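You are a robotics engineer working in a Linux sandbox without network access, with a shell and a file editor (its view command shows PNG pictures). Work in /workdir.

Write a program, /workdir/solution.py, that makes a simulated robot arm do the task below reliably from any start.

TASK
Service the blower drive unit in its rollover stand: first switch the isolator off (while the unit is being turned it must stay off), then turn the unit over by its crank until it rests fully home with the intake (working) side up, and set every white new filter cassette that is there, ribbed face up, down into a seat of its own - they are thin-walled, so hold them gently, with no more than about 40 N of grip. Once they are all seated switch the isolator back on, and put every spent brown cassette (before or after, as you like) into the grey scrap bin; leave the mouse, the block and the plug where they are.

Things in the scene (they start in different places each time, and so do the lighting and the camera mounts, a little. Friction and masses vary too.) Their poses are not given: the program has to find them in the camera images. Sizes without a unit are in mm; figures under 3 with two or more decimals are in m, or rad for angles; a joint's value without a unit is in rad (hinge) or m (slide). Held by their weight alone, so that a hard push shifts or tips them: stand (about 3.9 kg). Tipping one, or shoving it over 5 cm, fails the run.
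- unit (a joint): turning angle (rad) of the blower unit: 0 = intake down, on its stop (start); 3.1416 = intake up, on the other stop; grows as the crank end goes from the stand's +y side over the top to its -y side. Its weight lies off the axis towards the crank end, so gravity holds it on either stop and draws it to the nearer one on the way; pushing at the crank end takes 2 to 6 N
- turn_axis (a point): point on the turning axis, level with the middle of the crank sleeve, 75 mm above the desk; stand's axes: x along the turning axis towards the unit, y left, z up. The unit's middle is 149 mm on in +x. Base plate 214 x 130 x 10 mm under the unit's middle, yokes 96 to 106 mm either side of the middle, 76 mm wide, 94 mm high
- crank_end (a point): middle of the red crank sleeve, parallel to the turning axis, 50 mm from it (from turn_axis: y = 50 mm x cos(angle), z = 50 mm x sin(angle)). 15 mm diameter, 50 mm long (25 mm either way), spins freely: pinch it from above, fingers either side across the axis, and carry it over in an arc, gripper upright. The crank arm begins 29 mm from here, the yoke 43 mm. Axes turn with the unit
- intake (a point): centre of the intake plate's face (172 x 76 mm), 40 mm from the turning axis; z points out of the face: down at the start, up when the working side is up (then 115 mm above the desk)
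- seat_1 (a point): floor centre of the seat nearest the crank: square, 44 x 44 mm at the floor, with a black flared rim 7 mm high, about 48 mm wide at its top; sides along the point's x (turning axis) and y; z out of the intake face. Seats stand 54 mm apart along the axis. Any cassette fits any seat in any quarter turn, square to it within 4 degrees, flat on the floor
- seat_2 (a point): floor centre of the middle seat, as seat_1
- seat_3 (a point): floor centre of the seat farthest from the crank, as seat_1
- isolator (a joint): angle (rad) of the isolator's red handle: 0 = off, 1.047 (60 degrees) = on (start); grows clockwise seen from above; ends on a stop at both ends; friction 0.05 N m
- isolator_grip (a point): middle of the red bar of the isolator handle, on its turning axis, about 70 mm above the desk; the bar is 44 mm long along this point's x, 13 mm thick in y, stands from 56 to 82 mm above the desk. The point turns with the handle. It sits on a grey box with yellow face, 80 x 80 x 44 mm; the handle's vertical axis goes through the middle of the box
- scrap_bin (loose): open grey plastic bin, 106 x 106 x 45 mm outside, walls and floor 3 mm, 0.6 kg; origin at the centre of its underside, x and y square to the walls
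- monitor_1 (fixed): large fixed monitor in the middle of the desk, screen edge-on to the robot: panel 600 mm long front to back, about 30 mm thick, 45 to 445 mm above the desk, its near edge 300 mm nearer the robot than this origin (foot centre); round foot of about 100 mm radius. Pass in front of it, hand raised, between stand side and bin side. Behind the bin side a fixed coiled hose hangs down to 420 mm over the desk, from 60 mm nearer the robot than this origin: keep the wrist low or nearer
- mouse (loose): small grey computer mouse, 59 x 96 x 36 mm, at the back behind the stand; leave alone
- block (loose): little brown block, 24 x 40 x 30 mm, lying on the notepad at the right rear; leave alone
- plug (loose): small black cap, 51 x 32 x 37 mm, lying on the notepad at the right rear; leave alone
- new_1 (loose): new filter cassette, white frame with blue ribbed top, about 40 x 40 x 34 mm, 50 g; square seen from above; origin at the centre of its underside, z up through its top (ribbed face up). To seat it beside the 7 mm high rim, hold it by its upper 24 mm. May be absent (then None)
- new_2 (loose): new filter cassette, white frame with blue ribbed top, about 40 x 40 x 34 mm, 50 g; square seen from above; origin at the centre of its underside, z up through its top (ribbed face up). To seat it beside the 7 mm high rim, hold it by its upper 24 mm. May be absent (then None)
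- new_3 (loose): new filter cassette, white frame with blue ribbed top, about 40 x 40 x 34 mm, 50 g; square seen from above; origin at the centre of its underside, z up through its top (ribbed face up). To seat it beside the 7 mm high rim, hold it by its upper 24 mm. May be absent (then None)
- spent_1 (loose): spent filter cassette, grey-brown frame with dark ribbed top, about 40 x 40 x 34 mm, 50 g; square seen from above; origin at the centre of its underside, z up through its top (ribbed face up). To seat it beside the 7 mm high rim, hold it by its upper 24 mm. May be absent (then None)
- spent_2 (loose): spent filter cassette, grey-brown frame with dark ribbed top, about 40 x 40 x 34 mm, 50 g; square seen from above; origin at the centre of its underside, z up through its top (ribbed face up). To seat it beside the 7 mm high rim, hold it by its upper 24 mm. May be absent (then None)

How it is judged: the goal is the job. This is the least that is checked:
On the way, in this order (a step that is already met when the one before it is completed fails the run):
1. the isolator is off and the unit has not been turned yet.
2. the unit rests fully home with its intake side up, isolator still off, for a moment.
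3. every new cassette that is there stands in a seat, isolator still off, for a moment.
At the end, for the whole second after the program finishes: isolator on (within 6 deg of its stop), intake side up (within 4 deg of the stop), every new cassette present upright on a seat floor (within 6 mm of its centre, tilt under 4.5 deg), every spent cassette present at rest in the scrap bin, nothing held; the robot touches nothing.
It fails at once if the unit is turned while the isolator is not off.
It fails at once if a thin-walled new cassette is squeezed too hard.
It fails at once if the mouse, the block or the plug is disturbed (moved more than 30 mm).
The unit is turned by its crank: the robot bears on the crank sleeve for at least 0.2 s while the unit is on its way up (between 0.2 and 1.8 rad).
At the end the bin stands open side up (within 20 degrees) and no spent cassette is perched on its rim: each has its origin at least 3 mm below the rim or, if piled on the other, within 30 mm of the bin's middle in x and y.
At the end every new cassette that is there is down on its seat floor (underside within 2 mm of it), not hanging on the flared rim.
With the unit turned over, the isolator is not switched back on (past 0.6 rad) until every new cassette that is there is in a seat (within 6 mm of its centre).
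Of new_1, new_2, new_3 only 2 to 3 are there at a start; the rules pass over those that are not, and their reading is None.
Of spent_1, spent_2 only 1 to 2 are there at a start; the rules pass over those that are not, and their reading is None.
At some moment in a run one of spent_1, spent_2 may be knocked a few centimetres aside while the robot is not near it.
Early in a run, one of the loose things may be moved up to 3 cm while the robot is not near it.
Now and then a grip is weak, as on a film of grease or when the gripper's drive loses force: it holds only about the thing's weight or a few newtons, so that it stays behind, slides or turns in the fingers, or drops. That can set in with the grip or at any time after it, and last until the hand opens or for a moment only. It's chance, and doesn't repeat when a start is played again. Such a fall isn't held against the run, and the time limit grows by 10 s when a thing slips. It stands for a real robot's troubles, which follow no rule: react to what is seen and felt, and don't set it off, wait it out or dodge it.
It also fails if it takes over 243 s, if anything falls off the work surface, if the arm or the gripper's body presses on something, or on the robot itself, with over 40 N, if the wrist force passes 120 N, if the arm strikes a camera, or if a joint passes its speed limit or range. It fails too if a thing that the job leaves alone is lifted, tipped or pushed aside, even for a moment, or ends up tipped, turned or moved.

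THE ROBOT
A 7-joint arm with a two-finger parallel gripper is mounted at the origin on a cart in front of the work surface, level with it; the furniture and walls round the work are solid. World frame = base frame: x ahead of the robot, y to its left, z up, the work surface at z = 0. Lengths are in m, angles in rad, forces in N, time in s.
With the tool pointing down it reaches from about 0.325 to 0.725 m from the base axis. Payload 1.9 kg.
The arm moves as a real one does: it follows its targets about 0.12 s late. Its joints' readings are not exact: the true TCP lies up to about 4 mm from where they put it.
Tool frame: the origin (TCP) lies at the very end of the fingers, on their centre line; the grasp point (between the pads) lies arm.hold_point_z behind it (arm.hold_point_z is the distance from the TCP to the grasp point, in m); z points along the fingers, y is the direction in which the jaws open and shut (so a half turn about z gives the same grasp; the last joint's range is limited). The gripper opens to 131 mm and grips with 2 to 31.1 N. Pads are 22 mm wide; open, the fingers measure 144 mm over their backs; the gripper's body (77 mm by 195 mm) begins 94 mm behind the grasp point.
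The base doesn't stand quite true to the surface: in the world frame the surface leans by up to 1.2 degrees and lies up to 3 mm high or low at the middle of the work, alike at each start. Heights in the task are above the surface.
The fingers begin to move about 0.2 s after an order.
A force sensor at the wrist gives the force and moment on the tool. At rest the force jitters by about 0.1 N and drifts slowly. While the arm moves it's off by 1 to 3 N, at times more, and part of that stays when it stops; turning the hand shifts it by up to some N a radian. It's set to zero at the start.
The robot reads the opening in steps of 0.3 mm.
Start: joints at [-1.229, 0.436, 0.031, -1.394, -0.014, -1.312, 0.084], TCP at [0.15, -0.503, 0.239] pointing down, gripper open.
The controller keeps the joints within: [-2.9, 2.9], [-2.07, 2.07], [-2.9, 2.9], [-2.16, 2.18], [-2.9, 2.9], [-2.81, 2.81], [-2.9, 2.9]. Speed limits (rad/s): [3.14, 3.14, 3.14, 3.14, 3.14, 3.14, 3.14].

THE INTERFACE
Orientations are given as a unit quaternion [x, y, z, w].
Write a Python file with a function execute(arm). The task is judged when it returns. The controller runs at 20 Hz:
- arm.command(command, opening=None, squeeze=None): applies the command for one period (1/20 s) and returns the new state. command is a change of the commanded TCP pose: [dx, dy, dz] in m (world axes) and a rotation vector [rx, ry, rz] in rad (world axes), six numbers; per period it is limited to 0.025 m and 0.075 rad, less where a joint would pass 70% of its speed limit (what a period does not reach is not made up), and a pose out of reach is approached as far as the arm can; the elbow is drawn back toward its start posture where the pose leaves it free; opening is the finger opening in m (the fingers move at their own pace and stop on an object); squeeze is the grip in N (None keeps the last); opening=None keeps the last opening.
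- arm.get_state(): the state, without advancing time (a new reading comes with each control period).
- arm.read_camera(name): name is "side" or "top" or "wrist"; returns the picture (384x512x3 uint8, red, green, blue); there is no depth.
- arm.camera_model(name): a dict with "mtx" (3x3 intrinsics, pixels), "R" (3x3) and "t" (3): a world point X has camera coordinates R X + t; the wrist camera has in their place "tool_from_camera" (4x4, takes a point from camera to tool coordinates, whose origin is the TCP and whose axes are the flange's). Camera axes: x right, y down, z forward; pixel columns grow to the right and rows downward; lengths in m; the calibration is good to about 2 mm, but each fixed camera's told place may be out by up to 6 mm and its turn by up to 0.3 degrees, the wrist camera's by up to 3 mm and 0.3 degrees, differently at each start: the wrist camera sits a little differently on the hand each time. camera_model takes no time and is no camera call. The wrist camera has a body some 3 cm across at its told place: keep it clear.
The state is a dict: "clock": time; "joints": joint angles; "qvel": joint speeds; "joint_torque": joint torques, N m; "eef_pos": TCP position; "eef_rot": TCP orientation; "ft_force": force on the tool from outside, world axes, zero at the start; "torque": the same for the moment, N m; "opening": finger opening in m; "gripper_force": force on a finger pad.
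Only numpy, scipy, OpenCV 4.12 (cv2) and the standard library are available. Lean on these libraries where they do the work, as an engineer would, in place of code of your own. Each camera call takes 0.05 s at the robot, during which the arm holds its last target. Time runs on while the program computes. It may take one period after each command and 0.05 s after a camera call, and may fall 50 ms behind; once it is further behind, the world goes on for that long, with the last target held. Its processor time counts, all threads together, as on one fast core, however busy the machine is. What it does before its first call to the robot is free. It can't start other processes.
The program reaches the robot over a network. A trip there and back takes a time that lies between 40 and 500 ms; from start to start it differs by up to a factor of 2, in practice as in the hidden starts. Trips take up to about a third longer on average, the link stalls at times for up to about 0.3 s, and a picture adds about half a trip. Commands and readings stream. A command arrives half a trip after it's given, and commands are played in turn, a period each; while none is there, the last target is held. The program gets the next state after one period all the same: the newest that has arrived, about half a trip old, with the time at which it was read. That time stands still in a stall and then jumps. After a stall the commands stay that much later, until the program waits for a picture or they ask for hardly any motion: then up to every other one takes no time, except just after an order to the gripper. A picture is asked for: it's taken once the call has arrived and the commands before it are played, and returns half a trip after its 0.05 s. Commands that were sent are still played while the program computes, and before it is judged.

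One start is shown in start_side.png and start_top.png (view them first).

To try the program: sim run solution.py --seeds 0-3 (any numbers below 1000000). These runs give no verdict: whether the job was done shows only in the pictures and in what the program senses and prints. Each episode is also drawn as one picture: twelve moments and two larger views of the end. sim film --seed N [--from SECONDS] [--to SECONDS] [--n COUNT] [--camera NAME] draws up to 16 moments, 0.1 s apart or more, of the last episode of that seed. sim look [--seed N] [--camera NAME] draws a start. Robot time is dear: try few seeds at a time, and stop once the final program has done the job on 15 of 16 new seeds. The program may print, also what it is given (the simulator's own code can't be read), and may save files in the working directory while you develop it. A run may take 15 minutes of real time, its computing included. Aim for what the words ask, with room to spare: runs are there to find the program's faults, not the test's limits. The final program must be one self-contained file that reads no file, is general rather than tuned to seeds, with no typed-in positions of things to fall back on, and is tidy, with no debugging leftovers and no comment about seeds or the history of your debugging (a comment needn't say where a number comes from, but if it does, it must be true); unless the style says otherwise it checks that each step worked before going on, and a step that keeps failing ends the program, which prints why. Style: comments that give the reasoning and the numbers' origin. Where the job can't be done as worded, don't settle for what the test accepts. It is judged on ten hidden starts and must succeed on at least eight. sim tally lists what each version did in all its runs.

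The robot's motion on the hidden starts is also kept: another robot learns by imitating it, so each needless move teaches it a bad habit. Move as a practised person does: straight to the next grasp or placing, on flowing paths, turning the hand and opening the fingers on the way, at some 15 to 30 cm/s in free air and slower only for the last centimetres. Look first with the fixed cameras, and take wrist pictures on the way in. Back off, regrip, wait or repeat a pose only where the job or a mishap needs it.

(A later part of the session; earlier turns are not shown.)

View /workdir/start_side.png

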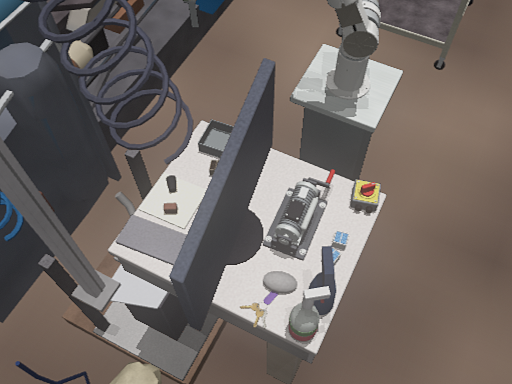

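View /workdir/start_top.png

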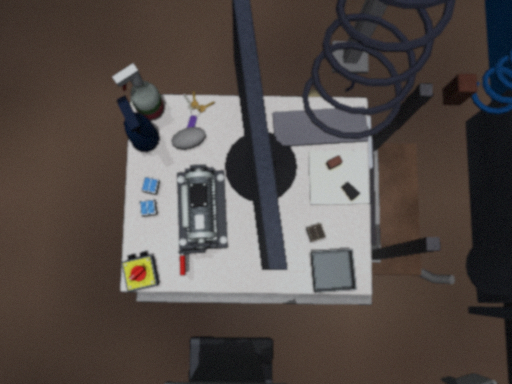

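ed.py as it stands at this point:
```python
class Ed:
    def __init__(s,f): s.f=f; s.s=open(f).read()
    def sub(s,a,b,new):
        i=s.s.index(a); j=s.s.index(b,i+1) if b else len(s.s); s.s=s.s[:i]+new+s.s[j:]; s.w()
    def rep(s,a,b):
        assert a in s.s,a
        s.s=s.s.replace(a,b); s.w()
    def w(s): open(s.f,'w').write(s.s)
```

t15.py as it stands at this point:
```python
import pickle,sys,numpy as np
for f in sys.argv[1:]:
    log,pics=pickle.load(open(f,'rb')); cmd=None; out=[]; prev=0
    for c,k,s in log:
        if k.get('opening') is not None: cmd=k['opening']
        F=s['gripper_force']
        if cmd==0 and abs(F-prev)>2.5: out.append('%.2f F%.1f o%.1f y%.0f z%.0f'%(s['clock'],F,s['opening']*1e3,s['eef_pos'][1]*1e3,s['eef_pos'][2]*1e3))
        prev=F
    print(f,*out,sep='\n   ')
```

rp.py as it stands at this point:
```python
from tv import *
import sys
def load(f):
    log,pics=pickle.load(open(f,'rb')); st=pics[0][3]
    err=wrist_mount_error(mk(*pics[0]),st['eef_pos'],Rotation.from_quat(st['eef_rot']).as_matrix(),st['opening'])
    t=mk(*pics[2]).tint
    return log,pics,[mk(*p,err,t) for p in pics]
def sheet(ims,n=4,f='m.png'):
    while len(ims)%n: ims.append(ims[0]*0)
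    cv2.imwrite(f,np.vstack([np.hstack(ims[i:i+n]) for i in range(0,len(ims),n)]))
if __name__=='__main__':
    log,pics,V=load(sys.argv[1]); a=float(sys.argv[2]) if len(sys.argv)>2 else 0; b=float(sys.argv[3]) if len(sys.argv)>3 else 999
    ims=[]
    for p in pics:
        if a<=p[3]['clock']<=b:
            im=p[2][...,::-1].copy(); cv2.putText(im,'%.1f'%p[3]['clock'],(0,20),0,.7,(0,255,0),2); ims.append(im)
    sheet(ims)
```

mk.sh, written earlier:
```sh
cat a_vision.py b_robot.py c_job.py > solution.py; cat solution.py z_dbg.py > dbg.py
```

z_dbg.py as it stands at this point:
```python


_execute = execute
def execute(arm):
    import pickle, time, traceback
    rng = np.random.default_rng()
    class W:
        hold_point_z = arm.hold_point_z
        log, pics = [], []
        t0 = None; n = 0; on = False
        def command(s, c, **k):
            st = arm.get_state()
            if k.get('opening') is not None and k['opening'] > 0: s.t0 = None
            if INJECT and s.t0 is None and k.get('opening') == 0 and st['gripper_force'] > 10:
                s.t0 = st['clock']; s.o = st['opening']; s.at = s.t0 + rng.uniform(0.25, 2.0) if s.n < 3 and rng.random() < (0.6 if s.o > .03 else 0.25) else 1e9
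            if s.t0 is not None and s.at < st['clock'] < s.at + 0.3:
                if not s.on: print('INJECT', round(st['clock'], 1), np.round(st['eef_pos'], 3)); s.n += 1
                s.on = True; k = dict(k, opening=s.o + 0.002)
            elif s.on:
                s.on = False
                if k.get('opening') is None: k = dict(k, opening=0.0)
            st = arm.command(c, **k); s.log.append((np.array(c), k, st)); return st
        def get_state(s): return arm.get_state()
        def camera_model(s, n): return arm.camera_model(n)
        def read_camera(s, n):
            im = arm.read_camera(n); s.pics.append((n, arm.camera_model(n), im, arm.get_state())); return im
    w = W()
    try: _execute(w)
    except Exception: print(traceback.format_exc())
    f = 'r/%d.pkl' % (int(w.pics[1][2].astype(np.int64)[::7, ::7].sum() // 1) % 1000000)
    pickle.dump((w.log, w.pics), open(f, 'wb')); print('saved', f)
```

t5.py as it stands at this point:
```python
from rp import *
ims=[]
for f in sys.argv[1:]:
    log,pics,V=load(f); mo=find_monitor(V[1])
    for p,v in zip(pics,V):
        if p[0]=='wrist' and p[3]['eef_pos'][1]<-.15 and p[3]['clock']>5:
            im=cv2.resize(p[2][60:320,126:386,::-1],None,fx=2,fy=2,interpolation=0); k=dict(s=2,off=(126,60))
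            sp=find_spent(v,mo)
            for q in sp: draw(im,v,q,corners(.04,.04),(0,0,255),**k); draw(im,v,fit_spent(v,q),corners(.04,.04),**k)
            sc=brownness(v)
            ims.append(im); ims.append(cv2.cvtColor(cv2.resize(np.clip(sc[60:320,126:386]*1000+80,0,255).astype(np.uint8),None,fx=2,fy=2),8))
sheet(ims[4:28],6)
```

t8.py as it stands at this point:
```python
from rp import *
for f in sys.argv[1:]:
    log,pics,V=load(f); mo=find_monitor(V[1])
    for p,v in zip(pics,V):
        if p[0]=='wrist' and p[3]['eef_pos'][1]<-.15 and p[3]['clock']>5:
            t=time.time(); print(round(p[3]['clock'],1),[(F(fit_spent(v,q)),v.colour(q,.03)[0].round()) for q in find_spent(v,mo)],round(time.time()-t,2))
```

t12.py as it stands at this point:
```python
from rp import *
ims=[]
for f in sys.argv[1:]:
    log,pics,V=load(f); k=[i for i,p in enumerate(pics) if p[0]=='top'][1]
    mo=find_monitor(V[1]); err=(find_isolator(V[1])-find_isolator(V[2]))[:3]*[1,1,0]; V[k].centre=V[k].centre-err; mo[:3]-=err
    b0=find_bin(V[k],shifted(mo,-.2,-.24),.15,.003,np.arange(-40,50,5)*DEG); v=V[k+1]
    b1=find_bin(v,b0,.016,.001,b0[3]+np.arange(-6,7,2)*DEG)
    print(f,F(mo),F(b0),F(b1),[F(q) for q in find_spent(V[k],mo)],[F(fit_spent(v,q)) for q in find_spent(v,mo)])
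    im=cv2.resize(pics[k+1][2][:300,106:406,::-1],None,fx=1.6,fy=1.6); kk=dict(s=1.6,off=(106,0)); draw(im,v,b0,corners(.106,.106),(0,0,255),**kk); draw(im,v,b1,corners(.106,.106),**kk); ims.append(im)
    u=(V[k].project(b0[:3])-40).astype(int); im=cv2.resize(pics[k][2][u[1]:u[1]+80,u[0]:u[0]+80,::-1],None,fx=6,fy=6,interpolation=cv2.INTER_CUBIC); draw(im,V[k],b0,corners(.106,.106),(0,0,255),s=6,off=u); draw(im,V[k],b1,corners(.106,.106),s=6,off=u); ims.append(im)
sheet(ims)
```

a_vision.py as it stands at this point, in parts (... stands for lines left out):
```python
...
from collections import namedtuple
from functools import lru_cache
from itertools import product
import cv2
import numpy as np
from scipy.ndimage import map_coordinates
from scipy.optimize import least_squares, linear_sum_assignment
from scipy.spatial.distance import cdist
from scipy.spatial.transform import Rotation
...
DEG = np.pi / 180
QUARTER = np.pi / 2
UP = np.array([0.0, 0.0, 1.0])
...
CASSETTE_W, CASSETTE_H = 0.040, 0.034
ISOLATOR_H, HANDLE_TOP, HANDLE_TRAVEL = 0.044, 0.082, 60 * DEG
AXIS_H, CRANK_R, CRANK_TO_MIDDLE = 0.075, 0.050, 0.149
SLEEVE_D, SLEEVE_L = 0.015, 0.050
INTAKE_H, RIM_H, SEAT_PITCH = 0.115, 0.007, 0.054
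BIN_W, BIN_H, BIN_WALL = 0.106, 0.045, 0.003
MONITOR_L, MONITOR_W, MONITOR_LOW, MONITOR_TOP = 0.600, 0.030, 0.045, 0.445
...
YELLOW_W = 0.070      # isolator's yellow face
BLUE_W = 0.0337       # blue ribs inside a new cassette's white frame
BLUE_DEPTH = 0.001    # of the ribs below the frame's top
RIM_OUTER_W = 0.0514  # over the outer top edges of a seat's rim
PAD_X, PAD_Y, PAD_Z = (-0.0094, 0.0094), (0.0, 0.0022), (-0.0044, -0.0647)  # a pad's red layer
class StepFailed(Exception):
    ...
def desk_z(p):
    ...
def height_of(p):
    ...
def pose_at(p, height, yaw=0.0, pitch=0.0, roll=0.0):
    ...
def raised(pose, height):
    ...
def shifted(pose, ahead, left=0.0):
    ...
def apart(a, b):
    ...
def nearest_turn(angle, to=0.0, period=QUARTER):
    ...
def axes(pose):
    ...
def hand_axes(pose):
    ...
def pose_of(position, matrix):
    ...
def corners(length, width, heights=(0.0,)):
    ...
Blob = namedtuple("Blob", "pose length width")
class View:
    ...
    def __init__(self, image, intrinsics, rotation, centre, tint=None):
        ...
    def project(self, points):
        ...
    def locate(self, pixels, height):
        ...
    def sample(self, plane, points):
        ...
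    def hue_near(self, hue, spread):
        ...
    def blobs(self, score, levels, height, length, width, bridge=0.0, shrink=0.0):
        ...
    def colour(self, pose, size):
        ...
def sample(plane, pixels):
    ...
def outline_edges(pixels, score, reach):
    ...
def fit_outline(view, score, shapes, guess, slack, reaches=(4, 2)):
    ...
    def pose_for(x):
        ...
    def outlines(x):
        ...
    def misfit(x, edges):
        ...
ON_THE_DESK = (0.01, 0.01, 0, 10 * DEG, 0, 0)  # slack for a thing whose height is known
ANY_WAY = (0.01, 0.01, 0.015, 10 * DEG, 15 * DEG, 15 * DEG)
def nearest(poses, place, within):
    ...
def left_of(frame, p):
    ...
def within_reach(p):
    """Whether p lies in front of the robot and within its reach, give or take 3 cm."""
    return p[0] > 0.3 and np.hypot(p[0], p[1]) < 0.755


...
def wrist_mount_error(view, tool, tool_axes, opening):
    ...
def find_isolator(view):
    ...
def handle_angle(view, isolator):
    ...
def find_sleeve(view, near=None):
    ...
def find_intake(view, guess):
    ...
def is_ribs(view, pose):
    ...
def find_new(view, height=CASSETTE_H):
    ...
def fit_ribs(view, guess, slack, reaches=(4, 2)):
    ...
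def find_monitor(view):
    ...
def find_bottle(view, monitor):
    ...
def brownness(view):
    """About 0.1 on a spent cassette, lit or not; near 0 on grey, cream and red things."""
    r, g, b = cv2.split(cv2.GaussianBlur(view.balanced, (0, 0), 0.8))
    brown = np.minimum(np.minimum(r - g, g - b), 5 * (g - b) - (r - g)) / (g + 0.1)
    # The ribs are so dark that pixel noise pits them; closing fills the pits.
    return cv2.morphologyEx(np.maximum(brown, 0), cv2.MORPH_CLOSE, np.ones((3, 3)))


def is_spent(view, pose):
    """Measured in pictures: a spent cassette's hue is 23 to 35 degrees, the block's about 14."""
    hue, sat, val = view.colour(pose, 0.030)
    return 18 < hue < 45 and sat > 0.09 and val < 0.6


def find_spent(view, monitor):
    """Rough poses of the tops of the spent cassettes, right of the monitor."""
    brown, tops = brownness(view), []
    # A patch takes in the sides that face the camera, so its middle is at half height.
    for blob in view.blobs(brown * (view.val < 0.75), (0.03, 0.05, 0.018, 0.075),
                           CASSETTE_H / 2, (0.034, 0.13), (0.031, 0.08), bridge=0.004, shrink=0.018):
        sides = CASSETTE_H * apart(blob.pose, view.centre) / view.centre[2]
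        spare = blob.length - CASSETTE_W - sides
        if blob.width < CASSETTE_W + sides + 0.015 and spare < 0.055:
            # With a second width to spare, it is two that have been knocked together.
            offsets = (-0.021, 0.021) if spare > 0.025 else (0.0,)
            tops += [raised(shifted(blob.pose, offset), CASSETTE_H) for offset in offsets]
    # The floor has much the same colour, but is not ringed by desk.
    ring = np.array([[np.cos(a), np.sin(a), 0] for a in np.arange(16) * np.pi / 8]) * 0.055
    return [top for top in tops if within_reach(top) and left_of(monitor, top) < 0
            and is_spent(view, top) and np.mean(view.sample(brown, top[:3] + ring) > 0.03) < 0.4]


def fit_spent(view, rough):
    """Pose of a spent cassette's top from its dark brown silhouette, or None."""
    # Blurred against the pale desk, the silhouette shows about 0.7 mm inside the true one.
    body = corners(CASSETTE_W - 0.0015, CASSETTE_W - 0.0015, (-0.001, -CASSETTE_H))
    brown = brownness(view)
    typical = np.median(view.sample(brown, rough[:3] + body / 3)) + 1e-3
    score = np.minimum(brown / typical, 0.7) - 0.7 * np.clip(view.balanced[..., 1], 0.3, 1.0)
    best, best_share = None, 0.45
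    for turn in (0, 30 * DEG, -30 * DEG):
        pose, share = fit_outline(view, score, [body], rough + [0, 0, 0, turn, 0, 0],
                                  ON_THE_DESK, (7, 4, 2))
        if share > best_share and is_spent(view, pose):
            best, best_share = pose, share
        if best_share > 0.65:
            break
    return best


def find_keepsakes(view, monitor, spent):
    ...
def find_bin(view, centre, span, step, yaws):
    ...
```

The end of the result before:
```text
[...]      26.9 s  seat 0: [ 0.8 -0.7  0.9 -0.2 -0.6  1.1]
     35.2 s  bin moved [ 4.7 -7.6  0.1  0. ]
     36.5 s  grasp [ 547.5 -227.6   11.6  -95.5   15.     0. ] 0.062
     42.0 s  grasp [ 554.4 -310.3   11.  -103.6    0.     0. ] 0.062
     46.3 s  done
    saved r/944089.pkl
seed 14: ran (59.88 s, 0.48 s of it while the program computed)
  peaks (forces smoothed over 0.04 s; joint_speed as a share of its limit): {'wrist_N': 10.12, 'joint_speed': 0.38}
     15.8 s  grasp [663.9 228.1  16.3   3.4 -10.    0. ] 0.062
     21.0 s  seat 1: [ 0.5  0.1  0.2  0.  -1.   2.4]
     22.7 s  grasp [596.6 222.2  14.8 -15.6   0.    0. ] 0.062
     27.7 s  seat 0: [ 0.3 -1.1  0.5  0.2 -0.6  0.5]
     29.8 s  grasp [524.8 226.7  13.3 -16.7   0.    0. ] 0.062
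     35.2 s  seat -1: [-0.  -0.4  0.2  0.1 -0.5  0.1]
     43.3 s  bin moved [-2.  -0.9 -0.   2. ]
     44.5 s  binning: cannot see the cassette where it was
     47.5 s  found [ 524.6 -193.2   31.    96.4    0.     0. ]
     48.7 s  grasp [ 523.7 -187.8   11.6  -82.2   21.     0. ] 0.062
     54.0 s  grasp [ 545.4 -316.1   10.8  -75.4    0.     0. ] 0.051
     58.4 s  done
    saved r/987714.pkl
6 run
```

```bash
cd /workdir; python3 - <<'E'
from ed import Ed
e=Ed('z_dbg.py')
e.rep("            if k.get('opening') is not None and k['opening'] > 0: s.t0 = None","            if k.get('opening') is not None: s.last = k['opening']\n            if s.last > 0: s.t0 = None")
e.rep("k.get('opening') == 0 and","s.last == 0 and"); e.rep("t0 = None; n = 0","last = 1; t0 = None; n = 0")
e=Ed('t5.py'); e.rep("ims[4:28],6","ims[:24],6"); e.rep("p[3]['clock']>5","5<p[3]['clock']<(37.5 if '9515' in f else 48)"); e.rep("[60:320,126:386","[0:300,106:406"); e.rep("off=(126,60)","off=(106,0)"); e.s=e.s.replace("fx=2,fy=2","fx=1.2,fy=1.2").replace("s=2,","s=1.2,"); e.w()
E
python3 t5.py r/951582.pkl r/987714.pkl; python3 t8.py r/951582.pkl r/987714.pkl; python3 t15.py r/936883.pkl
```

View /workdir/m.png

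```text
34.6 [] 0.01
35.7 [] 0.02
36.6 [(array([ 556. , -227.3,   31.5,  -18.4]), np.float32(25.0))] 0.03
37.4 [(array([ 556.7, -227.5,   31.5,   72.1]), np.float32(25.0))] 0.04
43.3 [(array([ 547. , -316.8,   30.9,  -75. ]), np.float32(30.0)), (None, np.float32(24.0))] 0.08
44.5 [(array([ 545.7, -315.3,   30.8,  -74.6]), np.float32(28.0))] 0.07
45.4 [(array([ 544.9, -314.7,   30.8,  -75.5]), np.float32(30.0))] 0.07
46.5 [(array([ 547. , -315.5,   30.9,  -75.4]), np.float32(30.0))] 0.03
47.5 [(array([ 545.2, -316.2,   30.9,  -75.6]), np.float32(31.0)), (array([ 524.6, -193.2,   31. ,   96.4]), np.float32(27.0))] 0.05
48.7 [(None, np.float32(27.0)), (None, np.float32(31.0)), (array([ 524.1, -190.6,   31. ,  -82.2]), np.float32(29.0))] 0.14
54.0 [(array([ 545.4, -316.1,   30.8,  -75.4]), np.float32(28.0))] 0.03
r/936883.pkl
   5.38 F15.0 o13.1 y215 z59
   9.82 F20.0 o14.4 y117 z57
   16.78 F20.0 o39.9 y226 z16
   23.35 F20.0 o39.9 y228 z14
   29.75 F20.0 o39.9 y208 z13
   29.95 F5.0 o39.9 y208 z13
   30.20 F0.0 o28.8 y208 z38
   33.66 F19.8 o39.9 y207 z13
   39.58 F15.0 o13.1 y214 z59
   48.17 F19.9 o39.9 y-308 z10
   53.83 F19.9 o39.9 y-194 z13
```

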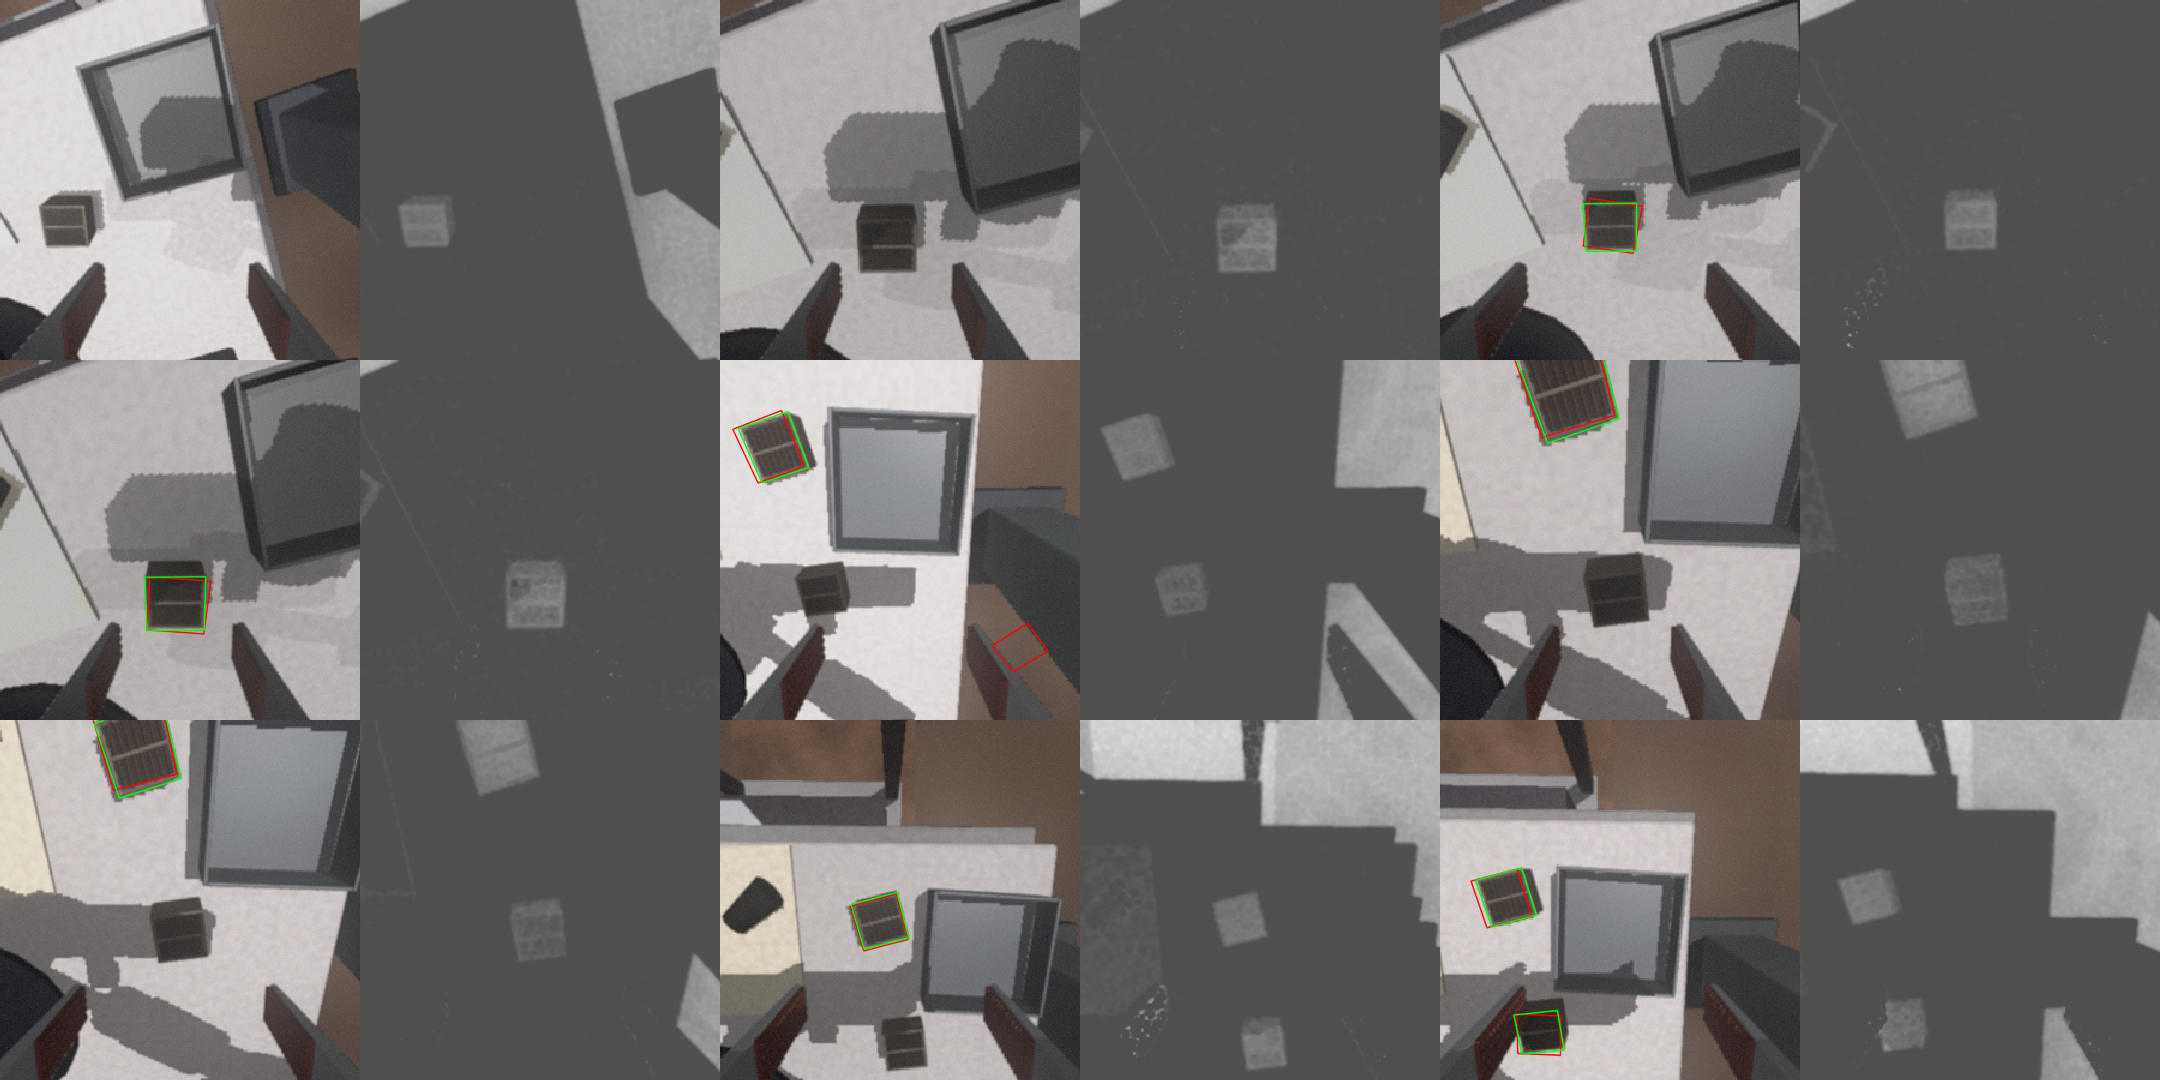

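```bash
cd /workdir; cat > t16.py <<'E'
from rp import *
np.set_printoptions(precision=3)
for f,ts,P in (('r/951582.pkl',(34.6,35.7),(.556,-.227)),('r/987714.pkl',(43.3,44.5,45.4,46.5),(.524,-.191))):
    log,pics,V=load(f)
    for p,v in zip(pics,V):
        if round(p[3]['clock'],1) in ts and p[0]=='wrist':
            B=brownness(v); q=pose_at(P,.034)
            print(v.colour(q,.03),v.sample(B,q[None,:3]),[(b.pose[:2],round(b.length,3),round(b.width,3)) for b in v.blobs(B*(v.val<.75),(0.03, 0.05, 0.018, 0.075),.017,(0.034, 0.13), (0.031, 0.08), bridge=0.004, shrink=0.018) if apart(b.pose,P)<.05])
E
python3 t16.py
```

```text
[26.031  0.097  0.437] [0.041] [(array([ 0.563, -0.226]), 0.041, 0.04)]
[24.377  0.106  0.337] [0.048] [(array([ 0.555, -0.221]), 0.04, 0.032)]
[26.971  0.06   0.265] [0.022] []
[29.917  0.055  0.262] [0.019] []
[31.133  0.046  0.279] [0.013] []
[28.407  0.106  0.346] [0.042] [(array([ 0.525, -0.185]), 0.037, 0.037)]
```

```bash
cd /workdir; python3 - <<'E'
from ed import Ed
e=Ed('a_vision.py')
e.sub("def is_spent","def fit_spent",'''def is_spent(view, pose):
    """Measured in pictures: a spent cassette's hue is 23 to 35 degrees, the block's about 14,
    and its saturation from 0.35 down to 0.045 in hazy shadow. The plug is bluish black."""
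    hue, sat, val = view.colour(pose, 0.028)
    return 18 < hue < 50 and sat > 0.03 and val < 0.6


def find_spent(view, monitor):
    """Rough poses of the tops of the spent cassettes, right of the monitor."""
    brown, tops = brownness(view), []
    # In hazy shadow hardly any colour is left, and darkness with a trace of it has to do.
    dark = np.where(cv2.GaussianBlur(brown, (0, 0), 1.2) > 0.005, -view.val, -1)
    ring = np.array([[np.cos(a), np.sin(a), 0] for a in np.arange(16) * np.pi / 8]) * 0.055
    for score, levels in ((brown * (view.val < 0.75), (0.03, 0.05, 0.018)), (dark, (-0.45, -0.35))):
        # A patch takes in the sides that face the camera, so its middle is at half height.
        for blob in view.blobs(score, levels, CASSETTE_H / 2, (0.034, 0.13), (0.031, 0.08),
                               bridge=0.004, shrink=0.018):
            sides = CASSETTE_H * apart(blob.pose, view.centre) / view.centre[2]
            spare = blob.length - CASSETTE_W - sides
            if blob.width > CASSETTE_W + sides + 0.015 or spare > 0.055:
                continue
            # With a second width to spare, it is two that have been knocked together.
            for offset in (-0.021, 0.021) if spare > 0.025 else (0.0,):
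                top = raised(shifted(blob.pose, offset), CASSETTE_H)
                # The floor has much the same colour, but is not ringed by desk.
                on_desk = np.mean(view.sample(brown, top[:3] + ring) > 0.03) < 0.4
                if (on_desk and within_reach(top) and left_of(monitor, top) < 0
                        and nearest(tops, top, 0.03) is None and is_spent(view, top)):
                    tops.append(top)
    return tops


''')
e.rep("np.median(view.sample(brown, rough[:3] + body / 3)) + 1e-3","max(np.median(view.sample(brown, rough[:3] + body / 3)), 0.03)")
e.rep('return p[0] > 0.3 and','return p[0] > 0.35 and')
E
python3 t3.py | tail -1 | md5sum; python3 t3.py | head -12;  python3 t8.py r/*.pkl | sed 's/np.float32//g; s/array//g'
```

```text
0222cf73430da3c8fb442f4de81c3980  -
0.046422719955444336 0.015575408935546875 0.026882648468017578
[[23.652  0.119  0.135]
 [26.739  0.137  0.203]
 [29.921  0.249  0.277]
 [33.634  0.315  0.388]
 [34.268  0.345  0.415]]
[[ 10.727   0.261   0.305   0.016]
 [ 12.167   0.3     0.368   0.018]
 [ 13.845   0.456   0.491   0.022]
 [ 17.507   0.494   0.553   0.025]
 [222.679   0.553   0.603   0.038]]
[(2, 1), (2, 2), (2, 1), (2, 2), (3, 1), (2, 2), (2, 1), (2, 1), (3, 2), (3, 1), (3, 1), (3, 1), (2, 1), (3, 1), (3, 2), (3, 1), (3, 1), (2, 2), (3, 2), (2, 1), (3, 2), (3, 2), (3, 2), (2, 1), (3, 1), (3, 2), (3, 2), (2, 2), (2, 2), (3, 2), (3, 2), (2, 1), (3, 1), (3, 1), (3, 1), (3, 2), (2, 1), (2, 1), (2, 2), (2, 1), (3, 2), (2, 2), (2, 1), (3, 1), (3, 1), (2, 1), (3, 1), (2, 2), (3, 1), (2, 2), (2, 2), (3, 1), (2, 1), (3, 1), (2, 2), (2, 2), (3, 1), (2, 1), (2, 1), (3, 2)]
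37.0 [(([ 561. , -231. ,   31.6,   13.4]), (30.0))] 0.02
38.4 [(([ 559.5, -229.2,   31.6,  -76.8]), (29.0))] 0.02
34.2 [(([ 556.8, -230.7,   31.5,    7. ]), (27.0))] 0.02
35.5 [(([ 556.5, -229.3,   31.5,  -82.1]), (25.0)), (([ 521.5, -341.6,   30.1,   59.6]), (27.0))] 0.06
41.0 [(([ 448.8, -292.3,   28.9,   -5.4]), (29.0)), (([ 520.1, -340.8,   30.1,  -30. ]), (27.0))] 0.04
36.8 [(([ 562.3, -145.7,   32.1,   68.8]), (29.0)), (([ 573.4, -305. ,   31.5,  -17.2]), (29.0))] 0.03
43.9 [(None, (21.0)), (([ 572.9, -303.6,   31.5,   71.8]), (28.0)), (([ 435.8, -270.2,   28.7,    3.3]), (28.0))] 0.07
35.7 [(([ 597.4, -320.9,   31.9,    7.9]), (26.0))] 0.02
37.1 [(([ 595.6, -319.2,   31.8,    9. ]), (25.0)), (None, (20.0)), (None, (19.0))] 0.08
34.0 [(([ 537.2, -258.9,   31.2,   21. ]), (27.0)), (([ 577.4, -221.6,   32. ,   79.6]), (28.0))] 0.05
36.5 [(None, (21.0)), (([ 534. , -258.4,   30.8,   22.5]), (24.0)), (([ 574.2, -221.2,   31.9,  -10.3]), (25.0)), (None, (42.0))] 0.09
42.1 [(([ 574.5, -220.3,   31.9,  -10. ]), (26.0)), (None, (46.0))] 0.05
34.3 [(([ 576.5, -215.3,   32.1,    5.9]), (29.0)), (([ 537. , -258. ,   31. ,   54.9]), (30.0))] 0.03
35.7 [(([ 577. , -214.4,   32. ,  -84.1]), (27.0)), (([ 537. , -257.7,   31. ,   53.4]), (27.0))] 0.04
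41.5 [(None, (23.0)), (([ 573.9, -213.1,   32. ,  -83.9]), (29.0)), (None, (27.0))] 0.08
34.3 [(([ 576.3, -219.9,   32. ,  -10.5]), (25.0)), (([ 535.4, -256.9,   30.9,   21.8]), (25.0))] 0.08
35.1 [(([ 576.5, -220.3,   32. ,   79.1]), (25.0)), (([ 535.4, -257.3,   30.9,  -68.9]), (25.0))] 0.07
35.8 [(([ 576.4, -219.9,   32. ,   79.2]), (25.0)), (([ 535.3, -256.9,   30.9,  -68.3]), (25.0))] 0.06
38.5 [(None, (27.0)), (([ 534.4, -257. ,   30.9,   35. ]), (28.0))] 0.13
43.2 [(None, (43.0)), (([ 444.4, -304.8,   28.8,   -4.3]), (27.0))] 0.12
45.5 [(None, (24.0)), (([ 444.6, -304.8,   28.8,   -4.4]), (28.0)), (None, (45.0))] 0.1
46.3 [(None, (24.0)), (None, (44.0)), (([ 444.7, -304.9,   28.8,   -4.5]), (27.0))] 0.19
47.0 [(None, (23.0)), (None, (43.0)), (([ 444.7, -304.9,   28.8,   -4.5]), (27.0))] 0.18
45.5 [(([ 546. , -309.4,   30.9,  -19.2]), (27.0))] 0.02
46.7 [(([ 610.9, -196.9,   32.8,   53.4]), (26.0)), (([ 546.1, -308.4,   30.9,   71.4]), (26.0)), (None, (21.0)), (None, (20.0))] 0.1
52.3 [(([ 609.8, -196.1,   32.8,   54.4]), (27.0))] 0.03
35.2 [(([ 547. , -231.6,   31.3,   -5. ]), (28.0)), (([ 555. , -311.6,   31.1,  -14.3]), (27.0))] 0.03
36.5 [(([ 547.4, -229.7,   31.3,   84.4]), (28.0)), (([ 554. , -310.2,   31.1,   75.8]), (27.0))] 0.06
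42.0 [(None, (22.0)), (([ 447.8, -258.1,   29. ,  -84.7]), (29.0)), (([ 554.4, -310.3,   31. ,   76.4]), (25.0))] 0.07
35.5 [(([ 557. , -308.1,   31.1,   20.4]), (28.0))] 0.04
37.0 [(None, (23.0)), (None, (21.0)), (None, (22.0)), (([ 555.6, -307.1,   31. ,   20.9]), (27.0)), (([ 608.2, -201.9,   32.8,  -57.9]), (28.0))] 0.21
42.9 [(([ 606.3, -201.2,   32.7,  -58.2]), (28.0))] 0.07
34.6 [(([ 558. , -229.4,   31.7,  -17.9]), (26.0))] 0.02
35.7 [(([ 556.9, -227.6,   31.5,   72.5]), (25.0))] 0.02
36.6 [(([ 556. , -227.3,   31.5,  -18.4]), (25.0))] 0.02
37.4 [(([ 556.8, -227.5,   31.5,   71.8]), (25.0))] 0.02
42.1 [(([ 582.6, -285.4,   31.8,  -18.3]), (29.0))] 0.02
43.4 [(([ 581.9, -283.4,   31.8,   72.3]), (27.0))] 0.03
41.9 [(([ 591.9, -265.8,   32.1,  -11.1]), (23.0))] 0.04
43.3 [(([ 591.5, -264.4,   32.1,   78.9]), (23.0))] 0.03
41.6 [(([ 572.7, -310.7,   31.4,   -0. ]), (27.0))] 0.02
43.0 [(([ 573.2, -308.7,   31.5,  -86.8]), (25.0))] 0.02
43.3 [(([ 547. , -316.8,   30.9,  -75. ]), (30.0)), (([ 525.9, -193.3,   31.1,  -82.3]), (27.0))] 0.03
44.5 [(None, (28.0)), (([ 524.5, -192.4,   31.1,  -83.4]), (29.0))] 0.05
45.4 [(([ 545. , -314.6,   30.8,  -75.7]), (30.0)), (([ 523.5, -192. ,   31. ,  -83.2]), (30.0))] 0.06
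46.5 [(([ 525.5, -192.4,   31.1,    7.6]), (30.0)), (([ 547. , -315.5,   30.9,  -75.4]), (30.0))] 0.05
47.5 [(([ 545.2, -316.2,   30.9,  -75.6]), (31.0)), (([ 524.6, -193.2,   31. ,   96.4]), (27.0))] 0.05
48.7 [(None, (27.0)), (None, (31.0)), (([ 524.1, -190.6,   31. ,  -82.4]), (29.0))] 0.14
54.0 [(([ 545.5, -316.1,   30.8,  -75.4]), (28.0))] 0.02
42.2 [(([ 599. , -255.3,   32.3,   18.5]), (27.0))] 0.03
43.6 [(([ 599.2, -252.4,   32.3,  -71. ]), (27.0)), (([ 645. , -357.6,   32.7,    0.8]), (45.0))] 0.09
```

```bash
cd /workdir; python3 - <<'E'
from ed import Ed
e=Ed('a_vision.py'); e.rep("18 < hue < 50","18 < hue < 39"); e.rep("The plug is bluish black.","Shadows on the notepad are yellower.")
E
sh mk.sh; sim run inj.py --seeds 15-20 | grep -v -E "printed|drawn|held|down:|handle:|intake \[|bin moved"
```

```text
seed 15: ran (33.34 s)
  peaks (forces smoothed over 0.04 s; joint_speed as a share of its limit): {'wrist_N': 10.99, 'joint_speed': 0.38}
     17.6 s  grasp [668.7 208.6  16.3  13.8 -10.    0. ] 0.051
    INJECT 20.1 [0.653 0.124 0.152]
     20.5 s  the cassette has shifted in the fingers
     20.9 s  seating: the cassette slipped out of the fingers
     22.1 s  found [ 6.433e+02  7.470e+01  1.505e+02  1.900e+00 -1.300e+00  5.000e-01]
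     23.9 s  grasp [528.3 222.5  13.4 -11.5   0.    0. ] 0.062
    INJECT 25.8 [0.527 0.222 0.044]
     26.7 s  seating: the cassette slipped out of the fingers
    Stopped: a new cassette is lost, or no longer lies ribbed face up
    saved r/973725.pkl
seed 16: ran (49.16 s, 0.22 s of it while the program computed)
  peaks (forces smoothed over 0.04 s; joint_speed as a share of its limit): {'wrist_N': 13.66, 'joint_speed': 0.37}
     16.0 s  grasp [664.3 219.7  16.3   4.7 -10.   -6. ] 0.062
    INJECT 19.0 [0.661 0.109 0.151]
     20.3 s  seat 1: [ 0.2  0.1  1.4 -0.1 -1.4  0.6]
     22.6 s  grasp [591.9 218.5  14.6  74.7   0.    0. ] 0.062
    INJECT 25.8 [0.601 0.138 0.179]
     26.4 s  the cassette has shifted in the fingers
     26.6 s  seating: the cassette slipped out of the fingers
     27.3 s  found [ 6.015e+02  1.125e+02  1.505e+02 -8.950e+01 -3.000e-01  1.300e+00]
     28.8 s  grasp [527.5 222.1  13.3 -15.3  -5.    0. ] 0.062
     33.5 s  seat -1: [ 0.7  0.1  1.1  0.1 -1.2 -0.1]
    INJECT 37.3 [0.437 0.222 0.058]
     43.0 s  grasp [ 547.6 -218.7   11.6  -89.2   15.     0. ] 0.062
     47.6 s  done
    saved r/969388.pkl
seed 17: ran (37.17 s, 0.1 s of it while the program computed)
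  peaks (forces smoothed over 0.04 s; joint_speed as a share of its limit): {'wrist_N': 26.38, 'joint_speed': 0.38}
    INJECT 11.1 [0.444 0.114 0.082]
     12.4 s  turning the unit: the hand bumped into something near [0.447 0.034 0.092]
    INJECT 16.3 [0.447 0.035 0.106]
     21.0 s  grasp [669.8 214.7  16.3  -8.5 -10.    0. ] 0.062
     25.5 s  seat 1: [ 0.4  0.3  0.9 -0.  -0.2 -0.2]
     27.2 s  grasp [599.9 217.3  14.8  -7.6   0.    0. ] 0.062
    INJECT 29.3 [0.6   0.217 0.1  ]
     30.1 s  seating: the cassette slipped out of the fingers
    Stopped: a new cassette is lost, or no longer lies ribbed face up
    saved r/826503.pkl
seed 18: ran (45.21 s, 0.06 s of it while the program computed)
  peaks (forces smoothed over 0.04 s; joint_speed as a share of its limit): {'wrist_N': 10.5, 'joint_speed': 0.37}
     15.8 s  grasp [671.2 225.7  16.7   6.5 -15.    0. ] 0.062
    INJECT 18.1 [0.672 0.226 0.121]
     19.1 s  seating: cannot see the cassette in the fingers
     20.1 s  found [682.3 214.7  36.5 -63.5   0.    0. ]
     21.6 s  grasp [684.2 213.5  16.8  26.2 -15.   -6. ] 0.062
     26.3 s  seat 1: [-0.8  2.7 -1.2 -0.1 -0.4  2.3]
     28.0 s  grasp [599.3 215.5  14.9  11.5   0.    0. ] 0.062
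     33.2 s  seat 0: [ 0.6  0.1  0.9 -0.1 -0.7  1. ]
     35.0 s  grasp [530.  222.6  13.5  -5.6   0.    0. ] 0.062
    INJECT 37.4 [0.532 0.202 0.173]
     38.1 s  seating: cannot see the cassette in the fingers
    Stopped: a new cassette is lost, or no longer lies ribbed face up
    saved r/886391.pkl
seed 19: ran (33.27 s, 0.05 s of it while the program computed)
  peaks (forces smoothed over 0.04 s; joint_speed as a share of its limit): {'wrist_N': 9.18, 'joint_speed': 0.37}
    INJECT 11.9 [0.439 0.04  0.098]
     16.3 s  grasp [663.1 223.1  16.4  10.  -10.    0. ] 0.062
     21.0 s  seat 1: [-0.4 -1.1  0.7  0.2  0.  -0.7]
     23.0 s  grasp [531.5 225.4  13.5 -16.    0.    0. ] 0.062
    INJECT 25.4 [0.531 0.223 0.153]
     26.3 s  seating: cannot see the cassette in the fingers
    Stopped: a new cassette is lost, or no longer lies ribbed face up
    saved r/887009.pkl
seed 20: ran (48.28 s, 0.22 s of it while the program computed)
  peaks (forces smoothed over 0.04 s; joint_speed as a share of its limit): {'wrist_N': 16.57, 'joint_speed': 0.38}
     16.6 s  grasp [649.1 213.7  15.8  -7.3  -5.    0. ] 0.062
    INJECT 19.7 [0.645 0.082 0.152]
     19.8 s  the cassette has shifted in the fingers
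     20.7 s  seating: the cassette is not down in its seat
     21.6 s  found [639.6 106.  147.2   0.8  -2.1 -17.4]
     22.4 s  grasp [639.4  82.4 131.    1.4   0.    0. ] 0.062
    INJECT 24.7 [0.644 0.08  0.151]
     25.8 s  seat 1: [-0.3 -0.2  0.6  0.3 -0.1 -0. ]
     27.5 s  grasp [597.  225.7  14.7  15.1   0.    0. ] 0.062
     32.3 s  seat 0: [ 1.1 -0.6  0.6  0.1 -0.2 -0.2]
     42.0 s  grasp [ 565.6 -220.9   12.  -102.2   15.     0. ] 0.062
     46.8 s  done
    saved r/838381.pkl
6 run
```

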